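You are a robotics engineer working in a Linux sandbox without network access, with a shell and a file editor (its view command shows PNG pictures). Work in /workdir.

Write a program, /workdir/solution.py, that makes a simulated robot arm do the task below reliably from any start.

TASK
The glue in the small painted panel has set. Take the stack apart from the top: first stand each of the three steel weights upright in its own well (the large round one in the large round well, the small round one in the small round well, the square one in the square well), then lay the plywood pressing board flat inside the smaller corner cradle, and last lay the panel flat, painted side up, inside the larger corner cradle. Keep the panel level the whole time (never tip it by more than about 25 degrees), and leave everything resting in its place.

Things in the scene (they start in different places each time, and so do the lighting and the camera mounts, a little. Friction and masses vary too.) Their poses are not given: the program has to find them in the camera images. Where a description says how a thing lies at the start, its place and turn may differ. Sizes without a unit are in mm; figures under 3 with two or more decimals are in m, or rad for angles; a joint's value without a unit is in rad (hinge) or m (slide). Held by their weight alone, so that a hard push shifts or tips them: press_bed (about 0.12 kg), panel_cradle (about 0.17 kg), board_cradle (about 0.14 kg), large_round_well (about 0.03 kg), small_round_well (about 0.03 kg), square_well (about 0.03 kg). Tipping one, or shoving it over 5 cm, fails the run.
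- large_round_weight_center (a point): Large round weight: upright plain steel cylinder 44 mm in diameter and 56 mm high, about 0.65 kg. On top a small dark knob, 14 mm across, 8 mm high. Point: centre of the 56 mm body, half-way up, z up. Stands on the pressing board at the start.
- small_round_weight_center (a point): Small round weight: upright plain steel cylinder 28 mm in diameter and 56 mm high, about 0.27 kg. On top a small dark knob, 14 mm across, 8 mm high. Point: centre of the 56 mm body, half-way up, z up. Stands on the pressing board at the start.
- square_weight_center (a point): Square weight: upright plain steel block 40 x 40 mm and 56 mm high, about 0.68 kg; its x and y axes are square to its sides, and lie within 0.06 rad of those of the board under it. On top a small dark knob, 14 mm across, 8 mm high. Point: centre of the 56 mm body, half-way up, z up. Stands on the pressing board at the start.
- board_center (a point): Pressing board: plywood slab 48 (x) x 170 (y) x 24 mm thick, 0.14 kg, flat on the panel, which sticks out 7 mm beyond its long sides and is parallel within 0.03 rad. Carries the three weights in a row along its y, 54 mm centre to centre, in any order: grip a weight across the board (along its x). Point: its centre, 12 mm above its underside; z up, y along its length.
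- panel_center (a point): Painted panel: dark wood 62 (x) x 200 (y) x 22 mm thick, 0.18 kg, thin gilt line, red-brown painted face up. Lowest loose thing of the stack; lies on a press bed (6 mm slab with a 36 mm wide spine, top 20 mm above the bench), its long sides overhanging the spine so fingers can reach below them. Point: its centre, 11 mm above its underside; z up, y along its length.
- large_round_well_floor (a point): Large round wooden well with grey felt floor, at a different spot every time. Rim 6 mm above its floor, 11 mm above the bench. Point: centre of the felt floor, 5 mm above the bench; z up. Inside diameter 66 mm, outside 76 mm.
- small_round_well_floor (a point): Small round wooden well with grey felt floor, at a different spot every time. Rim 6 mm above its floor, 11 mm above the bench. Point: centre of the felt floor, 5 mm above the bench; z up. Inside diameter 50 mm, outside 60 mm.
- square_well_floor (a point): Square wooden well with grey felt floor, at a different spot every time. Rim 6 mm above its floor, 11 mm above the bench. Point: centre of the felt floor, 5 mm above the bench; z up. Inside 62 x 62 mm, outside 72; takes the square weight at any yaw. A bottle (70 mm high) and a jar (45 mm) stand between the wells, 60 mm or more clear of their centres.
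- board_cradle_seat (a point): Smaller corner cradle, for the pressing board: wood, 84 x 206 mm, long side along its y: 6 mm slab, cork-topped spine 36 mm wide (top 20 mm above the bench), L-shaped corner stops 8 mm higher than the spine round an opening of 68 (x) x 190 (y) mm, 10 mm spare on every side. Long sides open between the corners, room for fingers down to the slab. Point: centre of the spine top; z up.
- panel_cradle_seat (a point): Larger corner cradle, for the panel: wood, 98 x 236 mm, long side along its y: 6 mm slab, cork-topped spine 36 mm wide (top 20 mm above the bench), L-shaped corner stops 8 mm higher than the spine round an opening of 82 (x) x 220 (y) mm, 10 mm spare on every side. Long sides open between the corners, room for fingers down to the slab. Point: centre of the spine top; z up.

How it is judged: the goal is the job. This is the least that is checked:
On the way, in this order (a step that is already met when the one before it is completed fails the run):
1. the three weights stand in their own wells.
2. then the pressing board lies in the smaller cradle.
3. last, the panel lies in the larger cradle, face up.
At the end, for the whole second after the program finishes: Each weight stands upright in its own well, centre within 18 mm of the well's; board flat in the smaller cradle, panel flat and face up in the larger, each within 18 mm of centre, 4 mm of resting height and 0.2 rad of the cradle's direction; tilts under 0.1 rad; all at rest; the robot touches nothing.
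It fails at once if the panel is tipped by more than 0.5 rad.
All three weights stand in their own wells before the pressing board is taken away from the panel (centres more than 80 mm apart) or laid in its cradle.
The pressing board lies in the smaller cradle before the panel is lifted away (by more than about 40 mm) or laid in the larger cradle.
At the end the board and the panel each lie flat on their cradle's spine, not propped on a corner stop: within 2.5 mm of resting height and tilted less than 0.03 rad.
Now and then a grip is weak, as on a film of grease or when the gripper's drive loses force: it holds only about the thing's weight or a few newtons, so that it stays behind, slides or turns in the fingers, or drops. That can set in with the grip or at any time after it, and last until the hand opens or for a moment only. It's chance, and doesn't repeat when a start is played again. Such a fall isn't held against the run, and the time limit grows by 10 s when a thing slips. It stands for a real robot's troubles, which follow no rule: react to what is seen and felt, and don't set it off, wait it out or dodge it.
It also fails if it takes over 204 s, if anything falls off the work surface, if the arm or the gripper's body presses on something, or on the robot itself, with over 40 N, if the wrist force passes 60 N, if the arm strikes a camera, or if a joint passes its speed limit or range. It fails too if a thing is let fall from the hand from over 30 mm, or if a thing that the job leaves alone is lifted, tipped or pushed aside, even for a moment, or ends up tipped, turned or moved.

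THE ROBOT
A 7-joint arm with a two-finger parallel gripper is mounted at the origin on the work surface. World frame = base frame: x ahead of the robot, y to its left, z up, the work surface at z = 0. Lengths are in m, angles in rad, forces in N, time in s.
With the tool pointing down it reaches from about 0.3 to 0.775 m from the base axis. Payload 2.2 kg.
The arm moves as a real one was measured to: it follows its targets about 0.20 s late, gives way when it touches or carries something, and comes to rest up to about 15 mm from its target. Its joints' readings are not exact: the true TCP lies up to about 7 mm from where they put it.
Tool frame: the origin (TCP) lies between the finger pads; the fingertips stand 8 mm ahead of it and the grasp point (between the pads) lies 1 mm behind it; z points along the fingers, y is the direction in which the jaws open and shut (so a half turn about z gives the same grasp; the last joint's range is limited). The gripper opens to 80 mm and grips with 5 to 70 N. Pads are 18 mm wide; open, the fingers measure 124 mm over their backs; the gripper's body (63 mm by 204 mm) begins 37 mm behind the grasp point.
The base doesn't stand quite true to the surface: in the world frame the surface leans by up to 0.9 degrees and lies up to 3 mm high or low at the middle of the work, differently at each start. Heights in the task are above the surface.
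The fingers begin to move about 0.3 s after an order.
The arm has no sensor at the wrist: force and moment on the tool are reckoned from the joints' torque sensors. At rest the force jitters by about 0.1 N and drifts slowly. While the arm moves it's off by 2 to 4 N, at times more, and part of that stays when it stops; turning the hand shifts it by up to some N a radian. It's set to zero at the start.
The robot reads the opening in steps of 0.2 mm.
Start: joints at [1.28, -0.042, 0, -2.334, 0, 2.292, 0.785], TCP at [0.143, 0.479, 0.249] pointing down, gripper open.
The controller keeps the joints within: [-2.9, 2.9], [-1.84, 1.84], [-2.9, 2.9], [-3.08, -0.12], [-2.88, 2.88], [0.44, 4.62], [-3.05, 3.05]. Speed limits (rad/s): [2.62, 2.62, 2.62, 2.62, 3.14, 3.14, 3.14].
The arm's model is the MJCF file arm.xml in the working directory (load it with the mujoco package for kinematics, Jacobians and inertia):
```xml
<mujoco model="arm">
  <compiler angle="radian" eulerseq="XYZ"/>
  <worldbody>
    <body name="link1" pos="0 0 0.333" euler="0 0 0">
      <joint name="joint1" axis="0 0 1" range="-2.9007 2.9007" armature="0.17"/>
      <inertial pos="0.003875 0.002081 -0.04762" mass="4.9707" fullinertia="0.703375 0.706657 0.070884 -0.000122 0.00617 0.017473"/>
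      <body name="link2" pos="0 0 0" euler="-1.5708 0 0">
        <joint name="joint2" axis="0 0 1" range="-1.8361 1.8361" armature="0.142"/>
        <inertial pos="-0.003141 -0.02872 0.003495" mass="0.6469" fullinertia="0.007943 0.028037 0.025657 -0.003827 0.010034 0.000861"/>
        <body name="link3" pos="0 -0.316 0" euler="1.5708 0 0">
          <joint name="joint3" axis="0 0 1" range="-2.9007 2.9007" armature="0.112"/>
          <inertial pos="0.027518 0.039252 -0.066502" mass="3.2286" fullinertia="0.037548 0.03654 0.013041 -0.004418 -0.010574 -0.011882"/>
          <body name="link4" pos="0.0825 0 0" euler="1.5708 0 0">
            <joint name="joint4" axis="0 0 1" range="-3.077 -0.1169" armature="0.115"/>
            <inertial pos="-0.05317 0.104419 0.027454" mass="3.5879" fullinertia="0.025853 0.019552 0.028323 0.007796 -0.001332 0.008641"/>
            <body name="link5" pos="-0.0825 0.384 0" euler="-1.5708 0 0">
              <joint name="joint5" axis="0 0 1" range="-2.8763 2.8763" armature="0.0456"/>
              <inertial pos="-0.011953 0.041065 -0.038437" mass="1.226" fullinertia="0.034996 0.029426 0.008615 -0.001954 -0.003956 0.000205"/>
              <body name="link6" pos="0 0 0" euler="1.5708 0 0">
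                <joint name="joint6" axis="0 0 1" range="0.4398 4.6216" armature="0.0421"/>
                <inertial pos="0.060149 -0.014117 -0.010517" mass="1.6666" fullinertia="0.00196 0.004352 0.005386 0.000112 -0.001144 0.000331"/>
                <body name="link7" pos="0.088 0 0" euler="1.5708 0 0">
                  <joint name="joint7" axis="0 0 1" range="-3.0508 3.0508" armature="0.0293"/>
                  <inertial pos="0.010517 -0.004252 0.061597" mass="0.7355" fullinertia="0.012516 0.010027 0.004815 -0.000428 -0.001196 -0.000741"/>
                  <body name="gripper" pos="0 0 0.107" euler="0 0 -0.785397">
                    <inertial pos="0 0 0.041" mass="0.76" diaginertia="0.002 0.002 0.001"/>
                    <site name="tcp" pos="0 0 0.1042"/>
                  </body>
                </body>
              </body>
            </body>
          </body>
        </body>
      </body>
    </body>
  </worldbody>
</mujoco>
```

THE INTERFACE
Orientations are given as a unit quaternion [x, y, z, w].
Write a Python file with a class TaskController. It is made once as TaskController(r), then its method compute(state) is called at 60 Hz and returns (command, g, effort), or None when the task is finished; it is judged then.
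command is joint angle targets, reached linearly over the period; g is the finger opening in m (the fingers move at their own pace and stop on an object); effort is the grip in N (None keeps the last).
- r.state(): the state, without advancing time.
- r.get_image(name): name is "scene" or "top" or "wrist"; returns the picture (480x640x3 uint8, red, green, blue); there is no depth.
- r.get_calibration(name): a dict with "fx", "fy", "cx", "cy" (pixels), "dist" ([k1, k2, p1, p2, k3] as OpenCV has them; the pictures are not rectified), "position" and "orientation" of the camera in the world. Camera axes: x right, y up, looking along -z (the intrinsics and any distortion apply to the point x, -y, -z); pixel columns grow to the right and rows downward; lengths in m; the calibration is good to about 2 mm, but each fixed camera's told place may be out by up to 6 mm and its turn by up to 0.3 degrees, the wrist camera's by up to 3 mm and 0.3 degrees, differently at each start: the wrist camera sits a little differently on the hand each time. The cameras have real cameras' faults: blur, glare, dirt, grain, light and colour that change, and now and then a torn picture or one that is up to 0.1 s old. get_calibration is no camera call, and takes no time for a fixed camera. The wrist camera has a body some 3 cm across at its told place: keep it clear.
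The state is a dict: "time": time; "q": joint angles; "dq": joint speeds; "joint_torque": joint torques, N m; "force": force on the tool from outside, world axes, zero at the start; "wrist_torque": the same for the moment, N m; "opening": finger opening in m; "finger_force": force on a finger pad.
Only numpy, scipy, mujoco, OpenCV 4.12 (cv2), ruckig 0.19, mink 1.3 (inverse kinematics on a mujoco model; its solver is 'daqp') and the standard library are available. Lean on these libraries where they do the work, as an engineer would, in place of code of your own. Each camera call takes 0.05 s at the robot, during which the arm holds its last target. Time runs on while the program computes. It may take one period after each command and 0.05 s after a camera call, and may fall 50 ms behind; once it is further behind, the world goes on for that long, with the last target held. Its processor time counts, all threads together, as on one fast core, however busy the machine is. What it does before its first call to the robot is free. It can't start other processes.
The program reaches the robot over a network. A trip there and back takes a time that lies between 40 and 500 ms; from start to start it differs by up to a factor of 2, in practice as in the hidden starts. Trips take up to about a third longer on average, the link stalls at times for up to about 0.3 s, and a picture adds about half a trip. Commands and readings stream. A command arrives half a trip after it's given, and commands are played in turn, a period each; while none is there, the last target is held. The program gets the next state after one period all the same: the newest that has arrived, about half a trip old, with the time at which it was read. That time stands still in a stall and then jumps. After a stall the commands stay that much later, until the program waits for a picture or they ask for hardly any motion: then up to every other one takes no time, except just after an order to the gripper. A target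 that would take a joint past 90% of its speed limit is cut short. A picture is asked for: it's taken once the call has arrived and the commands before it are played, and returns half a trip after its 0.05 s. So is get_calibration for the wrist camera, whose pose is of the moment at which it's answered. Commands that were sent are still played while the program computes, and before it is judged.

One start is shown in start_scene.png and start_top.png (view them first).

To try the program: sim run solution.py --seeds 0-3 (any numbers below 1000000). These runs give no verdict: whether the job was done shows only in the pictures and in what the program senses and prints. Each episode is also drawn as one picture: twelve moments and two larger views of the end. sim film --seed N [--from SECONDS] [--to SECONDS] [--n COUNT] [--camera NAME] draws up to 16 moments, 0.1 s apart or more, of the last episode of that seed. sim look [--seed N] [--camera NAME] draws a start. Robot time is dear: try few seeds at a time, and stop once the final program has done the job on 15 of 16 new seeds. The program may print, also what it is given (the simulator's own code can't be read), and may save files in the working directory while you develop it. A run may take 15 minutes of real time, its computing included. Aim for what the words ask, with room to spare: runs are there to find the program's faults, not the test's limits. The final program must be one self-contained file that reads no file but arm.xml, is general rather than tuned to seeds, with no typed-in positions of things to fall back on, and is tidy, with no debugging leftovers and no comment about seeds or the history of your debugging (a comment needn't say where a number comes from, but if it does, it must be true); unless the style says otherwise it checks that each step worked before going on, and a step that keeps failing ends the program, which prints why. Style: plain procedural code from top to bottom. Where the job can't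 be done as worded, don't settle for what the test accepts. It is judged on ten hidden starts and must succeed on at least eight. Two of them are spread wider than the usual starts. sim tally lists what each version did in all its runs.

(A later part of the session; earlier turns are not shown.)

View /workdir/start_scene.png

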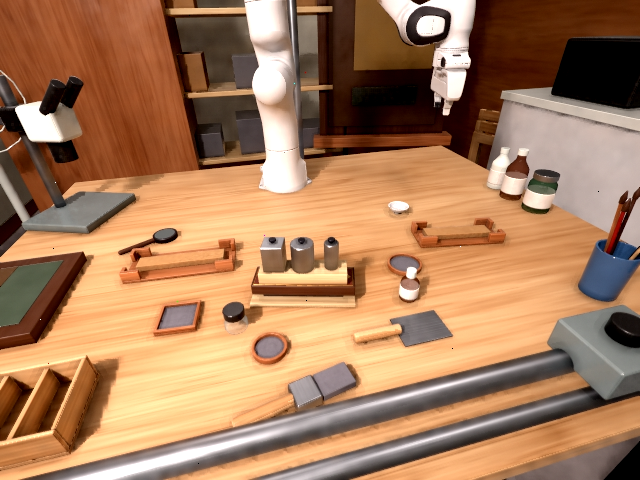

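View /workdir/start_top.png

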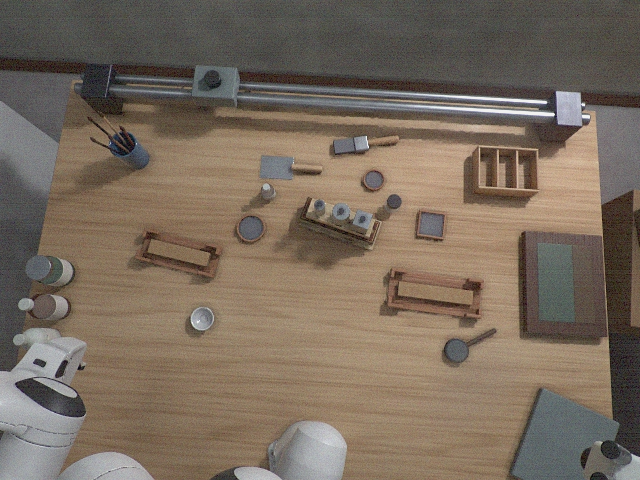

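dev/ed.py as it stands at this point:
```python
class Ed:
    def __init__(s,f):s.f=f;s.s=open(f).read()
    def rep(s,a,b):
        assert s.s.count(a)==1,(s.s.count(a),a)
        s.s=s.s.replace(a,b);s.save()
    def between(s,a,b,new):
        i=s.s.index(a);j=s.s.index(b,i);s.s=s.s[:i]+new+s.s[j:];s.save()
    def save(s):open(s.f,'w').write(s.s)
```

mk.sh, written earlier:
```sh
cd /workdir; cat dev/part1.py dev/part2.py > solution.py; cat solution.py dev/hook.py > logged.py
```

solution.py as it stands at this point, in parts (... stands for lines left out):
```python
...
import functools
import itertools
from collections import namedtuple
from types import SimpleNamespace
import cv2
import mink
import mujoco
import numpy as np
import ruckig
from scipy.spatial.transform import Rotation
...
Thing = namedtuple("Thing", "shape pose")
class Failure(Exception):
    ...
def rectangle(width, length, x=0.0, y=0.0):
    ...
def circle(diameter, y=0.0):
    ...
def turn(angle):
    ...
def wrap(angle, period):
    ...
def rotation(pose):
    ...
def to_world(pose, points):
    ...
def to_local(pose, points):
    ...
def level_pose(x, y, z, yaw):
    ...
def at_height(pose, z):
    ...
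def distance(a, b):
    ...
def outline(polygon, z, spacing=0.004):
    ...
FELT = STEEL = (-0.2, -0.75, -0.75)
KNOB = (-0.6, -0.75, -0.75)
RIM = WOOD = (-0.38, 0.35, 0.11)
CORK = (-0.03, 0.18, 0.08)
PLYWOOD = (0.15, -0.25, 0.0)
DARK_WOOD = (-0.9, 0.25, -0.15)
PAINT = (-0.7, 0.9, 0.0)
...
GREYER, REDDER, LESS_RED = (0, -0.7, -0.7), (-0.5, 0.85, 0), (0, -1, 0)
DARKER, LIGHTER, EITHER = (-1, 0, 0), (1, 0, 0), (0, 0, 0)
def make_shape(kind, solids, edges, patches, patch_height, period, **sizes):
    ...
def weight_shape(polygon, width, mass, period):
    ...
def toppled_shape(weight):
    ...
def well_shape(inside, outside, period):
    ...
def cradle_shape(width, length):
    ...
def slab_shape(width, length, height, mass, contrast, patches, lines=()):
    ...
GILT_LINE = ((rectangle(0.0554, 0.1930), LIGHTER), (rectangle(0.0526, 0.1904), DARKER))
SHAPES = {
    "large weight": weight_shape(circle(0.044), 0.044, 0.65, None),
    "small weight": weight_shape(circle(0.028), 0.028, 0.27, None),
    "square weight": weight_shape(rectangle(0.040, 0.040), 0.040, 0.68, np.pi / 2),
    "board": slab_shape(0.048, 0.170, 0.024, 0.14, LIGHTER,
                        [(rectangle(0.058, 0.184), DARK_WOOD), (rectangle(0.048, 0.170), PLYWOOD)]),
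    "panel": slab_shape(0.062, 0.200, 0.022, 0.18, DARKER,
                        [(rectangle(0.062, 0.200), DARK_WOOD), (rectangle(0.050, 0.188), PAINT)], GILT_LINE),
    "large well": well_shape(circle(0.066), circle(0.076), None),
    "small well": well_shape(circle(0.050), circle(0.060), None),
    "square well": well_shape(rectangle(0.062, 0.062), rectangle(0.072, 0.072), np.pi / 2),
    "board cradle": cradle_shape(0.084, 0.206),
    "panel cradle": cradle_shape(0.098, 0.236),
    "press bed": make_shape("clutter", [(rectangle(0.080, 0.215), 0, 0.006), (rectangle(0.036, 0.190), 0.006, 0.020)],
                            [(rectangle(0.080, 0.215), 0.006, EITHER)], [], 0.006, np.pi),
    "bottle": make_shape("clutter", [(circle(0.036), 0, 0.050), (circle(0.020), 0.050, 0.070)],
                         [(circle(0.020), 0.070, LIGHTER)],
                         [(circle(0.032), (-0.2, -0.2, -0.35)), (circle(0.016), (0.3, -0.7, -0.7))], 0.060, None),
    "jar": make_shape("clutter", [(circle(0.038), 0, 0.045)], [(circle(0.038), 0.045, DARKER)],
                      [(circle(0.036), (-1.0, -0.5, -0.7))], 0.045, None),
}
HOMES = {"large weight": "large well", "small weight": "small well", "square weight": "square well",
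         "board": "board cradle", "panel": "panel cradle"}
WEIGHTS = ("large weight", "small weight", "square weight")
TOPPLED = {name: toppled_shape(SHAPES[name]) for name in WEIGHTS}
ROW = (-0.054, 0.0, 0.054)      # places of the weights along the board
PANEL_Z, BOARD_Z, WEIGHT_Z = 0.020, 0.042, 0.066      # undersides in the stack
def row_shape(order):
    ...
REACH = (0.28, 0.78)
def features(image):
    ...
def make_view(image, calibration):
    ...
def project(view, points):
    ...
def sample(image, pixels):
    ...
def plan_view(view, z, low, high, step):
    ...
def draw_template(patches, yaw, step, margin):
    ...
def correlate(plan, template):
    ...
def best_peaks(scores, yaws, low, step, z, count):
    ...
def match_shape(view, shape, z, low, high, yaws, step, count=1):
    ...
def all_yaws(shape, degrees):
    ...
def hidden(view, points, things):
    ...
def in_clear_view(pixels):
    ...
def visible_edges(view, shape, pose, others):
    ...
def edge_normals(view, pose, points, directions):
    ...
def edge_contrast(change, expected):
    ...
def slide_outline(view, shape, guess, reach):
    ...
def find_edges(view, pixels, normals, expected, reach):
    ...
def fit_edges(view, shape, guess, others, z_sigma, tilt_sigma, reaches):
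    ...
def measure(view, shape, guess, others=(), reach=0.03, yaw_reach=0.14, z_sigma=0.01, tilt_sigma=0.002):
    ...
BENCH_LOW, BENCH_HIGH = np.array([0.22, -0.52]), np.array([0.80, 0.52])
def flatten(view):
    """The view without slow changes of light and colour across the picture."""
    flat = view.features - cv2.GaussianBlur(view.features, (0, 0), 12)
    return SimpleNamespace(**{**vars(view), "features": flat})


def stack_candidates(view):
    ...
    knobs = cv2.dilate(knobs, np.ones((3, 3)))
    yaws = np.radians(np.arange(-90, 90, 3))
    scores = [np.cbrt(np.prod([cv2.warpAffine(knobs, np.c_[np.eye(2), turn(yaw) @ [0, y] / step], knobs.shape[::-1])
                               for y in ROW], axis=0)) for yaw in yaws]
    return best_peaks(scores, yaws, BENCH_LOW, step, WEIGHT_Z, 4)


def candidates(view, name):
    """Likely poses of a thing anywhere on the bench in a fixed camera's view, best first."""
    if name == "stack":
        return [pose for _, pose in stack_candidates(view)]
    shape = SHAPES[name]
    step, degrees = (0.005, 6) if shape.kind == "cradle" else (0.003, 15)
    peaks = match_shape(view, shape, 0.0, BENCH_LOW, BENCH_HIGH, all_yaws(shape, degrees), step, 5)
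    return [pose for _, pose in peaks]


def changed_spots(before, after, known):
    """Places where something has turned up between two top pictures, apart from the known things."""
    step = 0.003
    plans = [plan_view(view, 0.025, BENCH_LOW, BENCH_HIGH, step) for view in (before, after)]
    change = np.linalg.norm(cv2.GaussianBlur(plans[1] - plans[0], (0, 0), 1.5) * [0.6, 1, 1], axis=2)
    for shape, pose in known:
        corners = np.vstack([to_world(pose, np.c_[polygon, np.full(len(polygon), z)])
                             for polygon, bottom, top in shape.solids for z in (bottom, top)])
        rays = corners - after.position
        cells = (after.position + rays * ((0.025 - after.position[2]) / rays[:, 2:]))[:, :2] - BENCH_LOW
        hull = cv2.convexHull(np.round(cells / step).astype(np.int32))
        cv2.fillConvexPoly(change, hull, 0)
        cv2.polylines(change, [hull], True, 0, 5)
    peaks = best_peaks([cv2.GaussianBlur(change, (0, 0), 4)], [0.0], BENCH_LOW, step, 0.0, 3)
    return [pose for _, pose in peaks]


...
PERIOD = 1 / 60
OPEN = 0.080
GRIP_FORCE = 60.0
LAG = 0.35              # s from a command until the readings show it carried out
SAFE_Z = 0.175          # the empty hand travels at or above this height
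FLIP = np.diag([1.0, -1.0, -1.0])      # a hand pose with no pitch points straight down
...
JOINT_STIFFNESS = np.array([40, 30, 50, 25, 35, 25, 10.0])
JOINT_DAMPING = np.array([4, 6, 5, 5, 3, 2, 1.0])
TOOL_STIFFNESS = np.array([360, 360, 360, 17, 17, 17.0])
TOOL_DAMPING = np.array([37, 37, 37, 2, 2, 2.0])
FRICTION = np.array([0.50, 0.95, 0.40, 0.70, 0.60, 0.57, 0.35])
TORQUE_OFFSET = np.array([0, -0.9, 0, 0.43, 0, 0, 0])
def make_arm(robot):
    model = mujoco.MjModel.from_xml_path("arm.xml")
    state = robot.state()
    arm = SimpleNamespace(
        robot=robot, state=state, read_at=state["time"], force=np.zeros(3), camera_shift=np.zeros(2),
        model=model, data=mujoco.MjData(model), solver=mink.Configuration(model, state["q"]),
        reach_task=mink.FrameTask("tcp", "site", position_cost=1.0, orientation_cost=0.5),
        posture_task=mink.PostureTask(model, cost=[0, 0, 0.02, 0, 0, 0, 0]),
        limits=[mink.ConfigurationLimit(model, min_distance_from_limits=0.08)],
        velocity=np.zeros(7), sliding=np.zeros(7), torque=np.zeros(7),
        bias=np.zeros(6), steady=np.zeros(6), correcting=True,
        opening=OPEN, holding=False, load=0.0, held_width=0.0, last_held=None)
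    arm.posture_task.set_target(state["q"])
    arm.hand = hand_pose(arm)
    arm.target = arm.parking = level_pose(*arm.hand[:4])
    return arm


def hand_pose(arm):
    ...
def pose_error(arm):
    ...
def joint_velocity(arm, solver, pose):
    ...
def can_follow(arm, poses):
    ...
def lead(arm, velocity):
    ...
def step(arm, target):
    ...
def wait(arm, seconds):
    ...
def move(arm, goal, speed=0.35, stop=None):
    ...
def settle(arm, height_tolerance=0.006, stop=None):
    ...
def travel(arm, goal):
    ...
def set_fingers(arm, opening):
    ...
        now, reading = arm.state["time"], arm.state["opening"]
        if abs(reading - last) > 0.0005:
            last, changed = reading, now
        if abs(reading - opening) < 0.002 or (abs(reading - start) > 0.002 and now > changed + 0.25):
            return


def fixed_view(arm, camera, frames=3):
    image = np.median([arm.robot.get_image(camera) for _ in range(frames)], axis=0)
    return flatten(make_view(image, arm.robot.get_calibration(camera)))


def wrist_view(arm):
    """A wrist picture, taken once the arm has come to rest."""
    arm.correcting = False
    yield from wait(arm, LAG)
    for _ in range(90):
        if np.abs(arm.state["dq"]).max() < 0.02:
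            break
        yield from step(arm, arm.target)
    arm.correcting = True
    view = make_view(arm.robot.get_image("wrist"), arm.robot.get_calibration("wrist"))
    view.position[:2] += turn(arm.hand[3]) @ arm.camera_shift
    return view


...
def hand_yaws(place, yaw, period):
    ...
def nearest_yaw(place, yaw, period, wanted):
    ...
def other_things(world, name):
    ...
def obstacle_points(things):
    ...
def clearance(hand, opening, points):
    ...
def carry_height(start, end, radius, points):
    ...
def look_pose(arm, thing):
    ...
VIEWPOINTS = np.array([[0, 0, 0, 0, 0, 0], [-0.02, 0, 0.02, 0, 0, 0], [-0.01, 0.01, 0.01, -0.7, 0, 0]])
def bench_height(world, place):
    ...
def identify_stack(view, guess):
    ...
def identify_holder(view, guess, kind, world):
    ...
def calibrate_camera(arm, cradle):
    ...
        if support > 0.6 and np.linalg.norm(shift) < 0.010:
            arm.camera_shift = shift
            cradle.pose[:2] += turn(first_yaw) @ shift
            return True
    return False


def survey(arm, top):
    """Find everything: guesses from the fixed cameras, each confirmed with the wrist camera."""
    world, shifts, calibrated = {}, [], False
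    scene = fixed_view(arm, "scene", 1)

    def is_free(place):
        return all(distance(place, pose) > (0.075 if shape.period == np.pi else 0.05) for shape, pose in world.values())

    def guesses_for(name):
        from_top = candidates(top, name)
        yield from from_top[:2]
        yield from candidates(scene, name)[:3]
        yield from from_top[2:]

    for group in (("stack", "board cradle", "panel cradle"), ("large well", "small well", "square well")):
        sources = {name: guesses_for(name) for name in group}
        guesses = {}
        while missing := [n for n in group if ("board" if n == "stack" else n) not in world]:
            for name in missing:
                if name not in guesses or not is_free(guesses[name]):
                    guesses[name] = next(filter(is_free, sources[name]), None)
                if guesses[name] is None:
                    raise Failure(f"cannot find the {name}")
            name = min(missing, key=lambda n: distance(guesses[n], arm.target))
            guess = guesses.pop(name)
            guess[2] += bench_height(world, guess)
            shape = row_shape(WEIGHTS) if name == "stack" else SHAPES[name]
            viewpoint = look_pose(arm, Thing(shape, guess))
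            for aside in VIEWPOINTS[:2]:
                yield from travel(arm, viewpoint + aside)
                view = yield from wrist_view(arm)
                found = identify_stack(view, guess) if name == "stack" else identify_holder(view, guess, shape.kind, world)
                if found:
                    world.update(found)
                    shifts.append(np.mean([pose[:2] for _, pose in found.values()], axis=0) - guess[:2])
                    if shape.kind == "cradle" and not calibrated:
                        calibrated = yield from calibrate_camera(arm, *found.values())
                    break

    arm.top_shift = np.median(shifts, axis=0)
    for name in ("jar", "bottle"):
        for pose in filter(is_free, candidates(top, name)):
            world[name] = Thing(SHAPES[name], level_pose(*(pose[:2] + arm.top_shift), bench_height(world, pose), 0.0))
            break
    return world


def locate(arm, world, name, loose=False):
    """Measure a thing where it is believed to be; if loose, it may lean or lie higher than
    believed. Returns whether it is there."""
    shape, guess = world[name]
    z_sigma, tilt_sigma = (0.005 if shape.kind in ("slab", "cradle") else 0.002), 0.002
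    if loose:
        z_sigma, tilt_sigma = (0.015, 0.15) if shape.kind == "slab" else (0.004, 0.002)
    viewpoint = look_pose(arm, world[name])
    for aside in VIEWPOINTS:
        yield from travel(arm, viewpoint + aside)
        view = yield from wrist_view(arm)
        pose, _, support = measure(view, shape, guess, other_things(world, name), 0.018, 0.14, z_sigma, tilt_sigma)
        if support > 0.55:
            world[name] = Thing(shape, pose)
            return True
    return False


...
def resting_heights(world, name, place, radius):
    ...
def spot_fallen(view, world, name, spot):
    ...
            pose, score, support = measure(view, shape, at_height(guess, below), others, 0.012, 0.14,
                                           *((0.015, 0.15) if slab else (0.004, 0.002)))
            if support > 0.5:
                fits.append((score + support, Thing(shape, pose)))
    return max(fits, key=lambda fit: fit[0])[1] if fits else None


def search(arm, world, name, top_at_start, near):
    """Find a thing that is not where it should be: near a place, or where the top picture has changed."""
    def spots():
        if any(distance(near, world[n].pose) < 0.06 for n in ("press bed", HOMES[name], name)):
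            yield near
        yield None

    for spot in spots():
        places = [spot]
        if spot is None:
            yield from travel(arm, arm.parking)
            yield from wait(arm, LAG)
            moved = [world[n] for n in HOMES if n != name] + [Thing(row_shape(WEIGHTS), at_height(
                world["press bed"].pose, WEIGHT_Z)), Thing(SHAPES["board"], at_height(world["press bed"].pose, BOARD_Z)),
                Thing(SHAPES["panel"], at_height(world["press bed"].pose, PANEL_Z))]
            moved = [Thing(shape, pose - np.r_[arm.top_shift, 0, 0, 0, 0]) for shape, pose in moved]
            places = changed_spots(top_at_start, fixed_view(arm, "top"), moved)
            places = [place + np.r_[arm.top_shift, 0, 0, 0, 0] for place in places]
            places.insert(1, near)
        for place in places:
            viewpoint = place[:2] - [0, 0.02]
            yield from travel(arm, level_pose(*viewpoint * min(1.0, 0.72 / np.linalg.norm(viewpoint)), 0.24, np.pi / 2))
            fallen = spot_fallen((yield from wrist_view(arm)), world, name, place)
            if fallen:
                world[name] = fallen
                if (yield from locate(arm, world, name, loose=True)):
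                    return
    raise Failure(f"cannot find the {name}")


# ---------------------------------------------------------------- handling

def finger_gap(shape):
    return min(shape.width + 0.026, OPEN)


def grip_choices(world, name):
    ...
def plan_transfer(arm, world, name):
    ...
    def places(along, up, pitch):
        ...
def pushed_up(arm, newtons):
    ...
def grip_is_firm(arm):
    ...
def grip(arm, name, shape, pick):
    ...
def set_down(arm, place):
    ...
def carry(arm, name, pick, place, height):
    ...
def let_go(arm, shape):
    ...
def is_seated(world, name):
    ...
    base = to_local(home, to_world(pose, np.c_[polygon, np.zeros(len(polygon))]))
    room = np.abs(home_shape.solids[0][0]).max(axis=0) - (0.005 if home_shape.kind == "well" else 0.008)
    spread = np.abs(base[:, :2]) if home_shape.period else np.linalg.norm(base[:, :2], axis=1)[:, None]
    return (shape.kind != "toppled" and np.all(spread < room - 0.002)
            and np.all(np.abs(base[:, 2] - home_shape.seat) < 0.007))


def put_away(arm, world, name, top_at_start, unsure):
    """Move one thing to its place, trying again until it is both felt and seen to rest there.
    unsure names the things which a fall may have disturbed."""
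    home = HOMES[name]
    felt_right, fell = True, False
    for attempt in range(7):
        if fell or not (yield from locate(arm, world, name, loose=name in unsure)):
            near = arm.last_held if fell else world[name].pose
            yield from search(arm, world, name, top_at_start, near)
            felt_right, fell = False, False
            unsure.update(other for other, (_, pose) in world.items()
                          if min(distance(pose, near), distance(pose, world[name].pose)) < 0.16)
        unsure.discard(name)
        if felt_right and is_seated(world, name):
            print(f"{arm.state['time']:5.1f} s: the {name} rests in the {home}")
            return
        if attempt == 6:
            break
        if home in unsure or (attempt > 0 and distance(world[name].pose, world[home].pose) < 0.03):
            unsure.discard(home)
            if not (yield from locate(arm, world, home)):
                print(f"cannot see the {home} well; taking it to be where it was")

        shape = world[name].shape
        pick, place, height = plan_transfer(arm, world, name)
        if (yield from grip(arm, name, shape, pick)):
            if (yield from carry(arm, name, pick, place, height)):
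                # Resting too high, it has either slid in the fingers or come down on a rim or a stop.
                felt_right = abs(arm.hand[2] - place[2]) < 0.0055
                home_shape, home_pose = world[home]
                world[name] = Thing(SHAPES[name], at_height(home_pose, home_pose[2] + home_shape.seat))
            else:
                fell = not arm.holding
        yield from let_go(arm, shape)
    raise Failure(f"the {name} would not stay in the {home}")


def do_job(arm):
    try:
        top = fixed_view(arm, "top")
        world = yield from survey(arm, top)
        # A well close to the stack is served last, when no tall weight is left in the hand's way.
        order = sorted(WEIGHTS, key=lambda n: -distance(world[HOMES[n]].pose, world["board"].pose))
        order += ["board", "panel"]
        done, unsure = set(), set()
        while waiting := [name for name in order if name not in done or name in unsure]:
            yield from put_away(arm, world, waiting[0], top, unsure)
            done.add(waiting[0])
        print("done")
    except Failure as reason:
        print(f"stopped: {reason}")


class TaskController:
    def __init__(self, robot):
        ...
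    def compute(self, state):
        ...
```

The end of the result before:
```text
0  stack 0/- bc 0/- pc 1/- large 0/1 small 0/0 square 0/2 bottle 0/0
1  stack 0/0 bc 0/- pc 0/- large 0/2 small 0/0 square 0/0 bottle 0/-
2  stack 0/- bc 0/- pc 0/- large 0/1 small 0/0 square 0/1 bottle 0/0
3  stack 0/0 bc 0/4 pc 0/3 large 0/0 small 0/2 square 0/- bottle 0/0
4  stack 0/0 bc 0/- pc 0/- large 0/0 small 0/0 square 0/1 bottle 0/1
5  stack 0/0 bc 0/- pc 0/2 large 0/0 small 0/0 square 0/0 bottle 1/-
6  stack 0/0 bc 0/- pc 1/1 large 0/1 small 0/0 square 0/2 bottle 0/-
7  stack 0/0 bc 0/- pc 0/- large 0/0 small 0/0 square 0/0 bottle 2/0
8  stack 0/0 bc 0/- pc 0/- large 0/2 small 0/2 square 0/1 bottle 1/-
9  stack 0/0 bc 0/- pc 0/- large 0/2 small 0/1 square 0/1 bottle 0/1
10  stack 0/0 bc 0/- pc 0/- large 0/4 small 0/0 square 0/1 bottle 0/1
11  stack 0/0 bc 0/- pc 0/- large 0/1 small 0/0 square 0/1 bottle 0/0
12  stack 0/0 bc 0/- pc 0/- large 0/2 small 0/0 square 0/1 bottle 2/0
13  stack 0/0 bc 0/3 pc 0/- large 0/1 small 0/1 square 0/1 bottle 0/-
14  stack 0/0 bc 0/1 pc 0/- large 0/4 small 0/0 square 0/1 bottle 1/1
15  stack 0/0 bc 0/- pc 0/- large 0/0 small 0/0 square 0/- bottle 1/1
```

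```bash
cd /workdir; python - <<'E'
import sys;sys.path.insert(0,'dev')
from ed import Ed
e=Ed('dev/part2.py')
e.rep("cv2.GaussianBlur(view.features, (0, 0), 12)","cv2.GaussianBlur(view.features, (0, 0), 0.032 * view.focal[0] / view.position[2])")
e.between("def candidates(","def changed_spots",'''def candidates(views, name):
    """Likely poses of a thing anywhere on the bench, best first, from views high above it."""
    peaks = []
    for view in views:
        if name == "stack":
            peaks += stack_candidates(view)
        else:
            shape = SHAPES[name]
            step, degrees = (0.005, 6) if shape.kind == "cradle" else (0.003, 15)
            peaks += match_shape(view, shape, 0.0, BENCH_LOW, BENCH_HIGH, all_yaws(shape, degrees), step, 4)
    return [pose for _, pose in sorted(peaks, key=lambda peak: -peak[0])]


''')
e.between("def fixed_view","def wrist_view",'''def top_view(arm):
    """The median of three top pictures, which removes tears and some grain."""
    image = np.median([arm.robot.get_image("top") for _ in range(3)], axis=0)
    return flatten(make_view(image, arm.robot.get_calibration("top")))


''')
e.between("def survey(","def locate(",'''def sweep(arm):
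    """Wrist pictures of the whole bench from high up, for when the top camera has missed something."""
    views = []
    for y in (-0.27, 0.0, 0.27)[::1 if arm.target[1] < 0 else -1]:
        yield from travel(arm, level_pose(0.50, y + 0.06, 0.42, np.pi / 2))
        views.append(flatten((yield from wrist_view(arm))))
    return views


def is_free(world, place):
    return all(distance(place, pose) > (0.075 if shape.period == np.pi else 0.05) for shape, pose in world.values())


def confirm(arm, world, name, guess):
    """Look at a guessed place. Returns what is really there, by name."""
    shape = row_shape(WEIGHTS) if name == "stack" else SHAPES[name]
    guess = at_height(guess, guess[2] + bench_height(world, guess))
    viewpoint = look_pose(arm, Thing(shape, guess))
    for aside in VIEWPOINTS[:2]:
        yield from travel(arm, viewpoint + aside)
        view = yield from wrist_view(arm)
        found = identify_stack(view, guess) if name == "stack" else identify_holder(view, guess, shape.kind, world)
        if found:
            return found
    return {}


def survey(arm):
    """Find everything: guesses from the top camera, each confirmed with the wrist camera."""
    world, shifts, calibrated, swept = {}, [], False, []
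    for group in (("stack", "board cradle", "panel cradle"), ("large well", "small well", "square well")):
        guesses = {name: candidates([arm.first_top_view], name)[:3] for name in group}
        second_chance = set(group)
        while missing := [name for name in group if ("press bed" if name == "stack" else name) not in world]:
            for name in missing:
                guesses[name] = [pose for pose in guesses[name] if is_free(world, pose)]
                if not guesses[name] and name in second_chance:
                    second_chance.remove(name)
                    swept = swept or (yield from sweep(arm))
                    guesses[name] = [pose for pose in candidates(swept, name) if is_free(world, pose)][:4]
                if not guesses[name]:
                    raise Failure(f"cannot find the {name}")
            name = min(missing, key=lambda n: distance(guesses[n][0], arm.target))
            guess = guesses[name].pop(0)
            found = yield from confirm(arm, world, name, guess)
            if found:
                world.update(found)
                shifts.append(np.mean([pose[:2] for _, pose in found.values()], axis=0) - guess[:2])
                if "cradle" in name and not calibrated:
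                    calibrated = yield from calibrate_camera(arm, *found.values())

    arm.top_shift[:2] = np.median(shifts, axis=0)
    for name in ("jar", "bottle"):
        free = [pose for pose in candidates([arm.first_top_view], name) if is_free(world, pose)]
        if free:
            world[name] = Thing(SHAPES[name], at_height(free[0] + arm.top_shift, bench_height(world, free[0])))
    return world


''')
e.between("def search(","# ---------------------------------------------------------------- handling",'''def search_near(arm, world, name, spot):
    """Look round a spot for a fallen thing. Returns whether it was found and measured."""
    place = spot[:2] - [0, 0.02]
    yield from travel(arm, level_pose(*place * min(1.0, 0.72 / np.linalg.norm(place)), 0.24, np.pi / 2))
    fallen = spot_fallen((yield from wrist_view(arm)), world, name, spot)
    if not fallen:
        return False
    world[name] = fallen
    return (yield from locate(arm, world, name, loose=True))


def search(arm, world, name, last_known):
    """Find a thing that is not where it should be: near where it was last known to be,
    or else where the top picture has changed since the start."""
    bed = world["press bed"].pose
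    if any(distance(last_known, world[other].pose) < 0.04 for other in (name, HOMES[name])):
        if (yield from search_near(arm, world, name, last_known)):
            return
    yield from travel(arm, arm.parking)
    yield from wait(arm, LAG)
    accounted_for = [world[other] for other in HOMES if other != name]
    accounted_for += [Thing(shape, at_height(bed, z)) for shape, z in
                      ((row_shape(WEIGHTS), WEIGHT_Z), (SHAPES["board"], BOARD_Z), (SHAPES["panel"], PANEL_Z))]
    spots = changed_spots(arm.first_top_view, top_view(arm),
                          [Thing(shape, pose - arm.top_shift) for shape, pose in accounted_for])
    spots = [spot + arm.top_shift for spot in spots]
    for spot in (spots[0], last_known, *spots[1:]):
        if (yield from search_near(arm, world, name, spot)):
            return
    raise Failure(f"cannot find the {name}")


''')
e.rep("name, top_at_start, unsure)","name, unsure)");e.rep("name, top_at_start, near)","name, near)");e.rep("waiting[0], top, unsure","waiting[0], unsure")
e.rep('''        top = fixed_view(arm, "top")
        world = yield from survey(arm, top)''','''        arm.first_top_view = top_view(arm)
        world = yield from survey(arm)''')
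e.rep("force=np.zeros(3), camera_shift=np.zeros(2),","force=np.zeros(3),\n        camera_shift=np.zeros(2), top_shift=np.zeros(6), first_top_view=None,")
E
cat > dev/drop.py <<'E'

# ---- development fault injection: DROPS = {name: (fraction of the way, height of underside or None, pitch)}
_carry=carry
def carry(arm,name,pick,place,height):
    if name not in DROPS: return (yield from _carry(arm,name,pick,place,height))
    f,z,pitch=DROPS.pop(name);mv=globals()['move'];n=[0]
    def move2(arm,goal,speed=.35,stop=None):
        n[0]+=1
        if n[0]!=2: return (yield from mv(arm,goal,speed,stop))
        if z is not None:
            p=np.r_[f,height,pick[3:]] if np.ndim(f) else pick+(place-pick)*f
            yield from mv(arm,at_height(p,height));p[4]=pitch;yield from mv(arm,at_height(p,z))
            arm.opening=.08;yield from wait(arm,.9);yield from mv(arm,at_height(p,.16));p[4]=0;yield from mv(arm,at_height(p,.16));arm.opening=0;yield from wait(arm,1.5);return False
        g=mv(arm,goal,speed,stop);d=distance(pick,place);k=0
        for c in g:
            if distance(arm.target,pick)>=f*d-.09:k+=1
            yield (c[0],arm.held_width+.006,c[2]) if 0<k<16 else c
        yield from wait(arm,.8)
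    globals()['move']=move2
    try: return (yield from _carry(arm,name,pick,place,height))
    finally: globals()['move']=mv
E
cat > dev/mkd.sh <<'E'
cd /workdir; sh dev/mk.sh; (cat solution.py; echo "DROPS=$1"; cat dev/drop.py dev/hook.py) > dropped.py
E
sh dev/mkd.sh "{'large weight':(.6,None,0),'board':(.5,None,0)}"; sim run dropped.py --seeds 6
```

```text
seed 6: ran (86.1 s, 9.91 s of it while the program computed)
  peaks (forces smoothed over 0.04 s; joint_speed as a share of its limit): {'wrist_N': 10.54, 'joint_speed': 0.55}
  printed:
    data/run_14274.pkl
     39.5 s: the square weight rests in the square well
     55.6 s: the small weight rests in the small well
    the large weight slipped out of the fingers
    stopped: the arm cannot reach the large weight as it lies
    camera shift [0.4 0.8]
seed 6 drawn, picture: /workdir/pics/film_30_6.png
1 run
```

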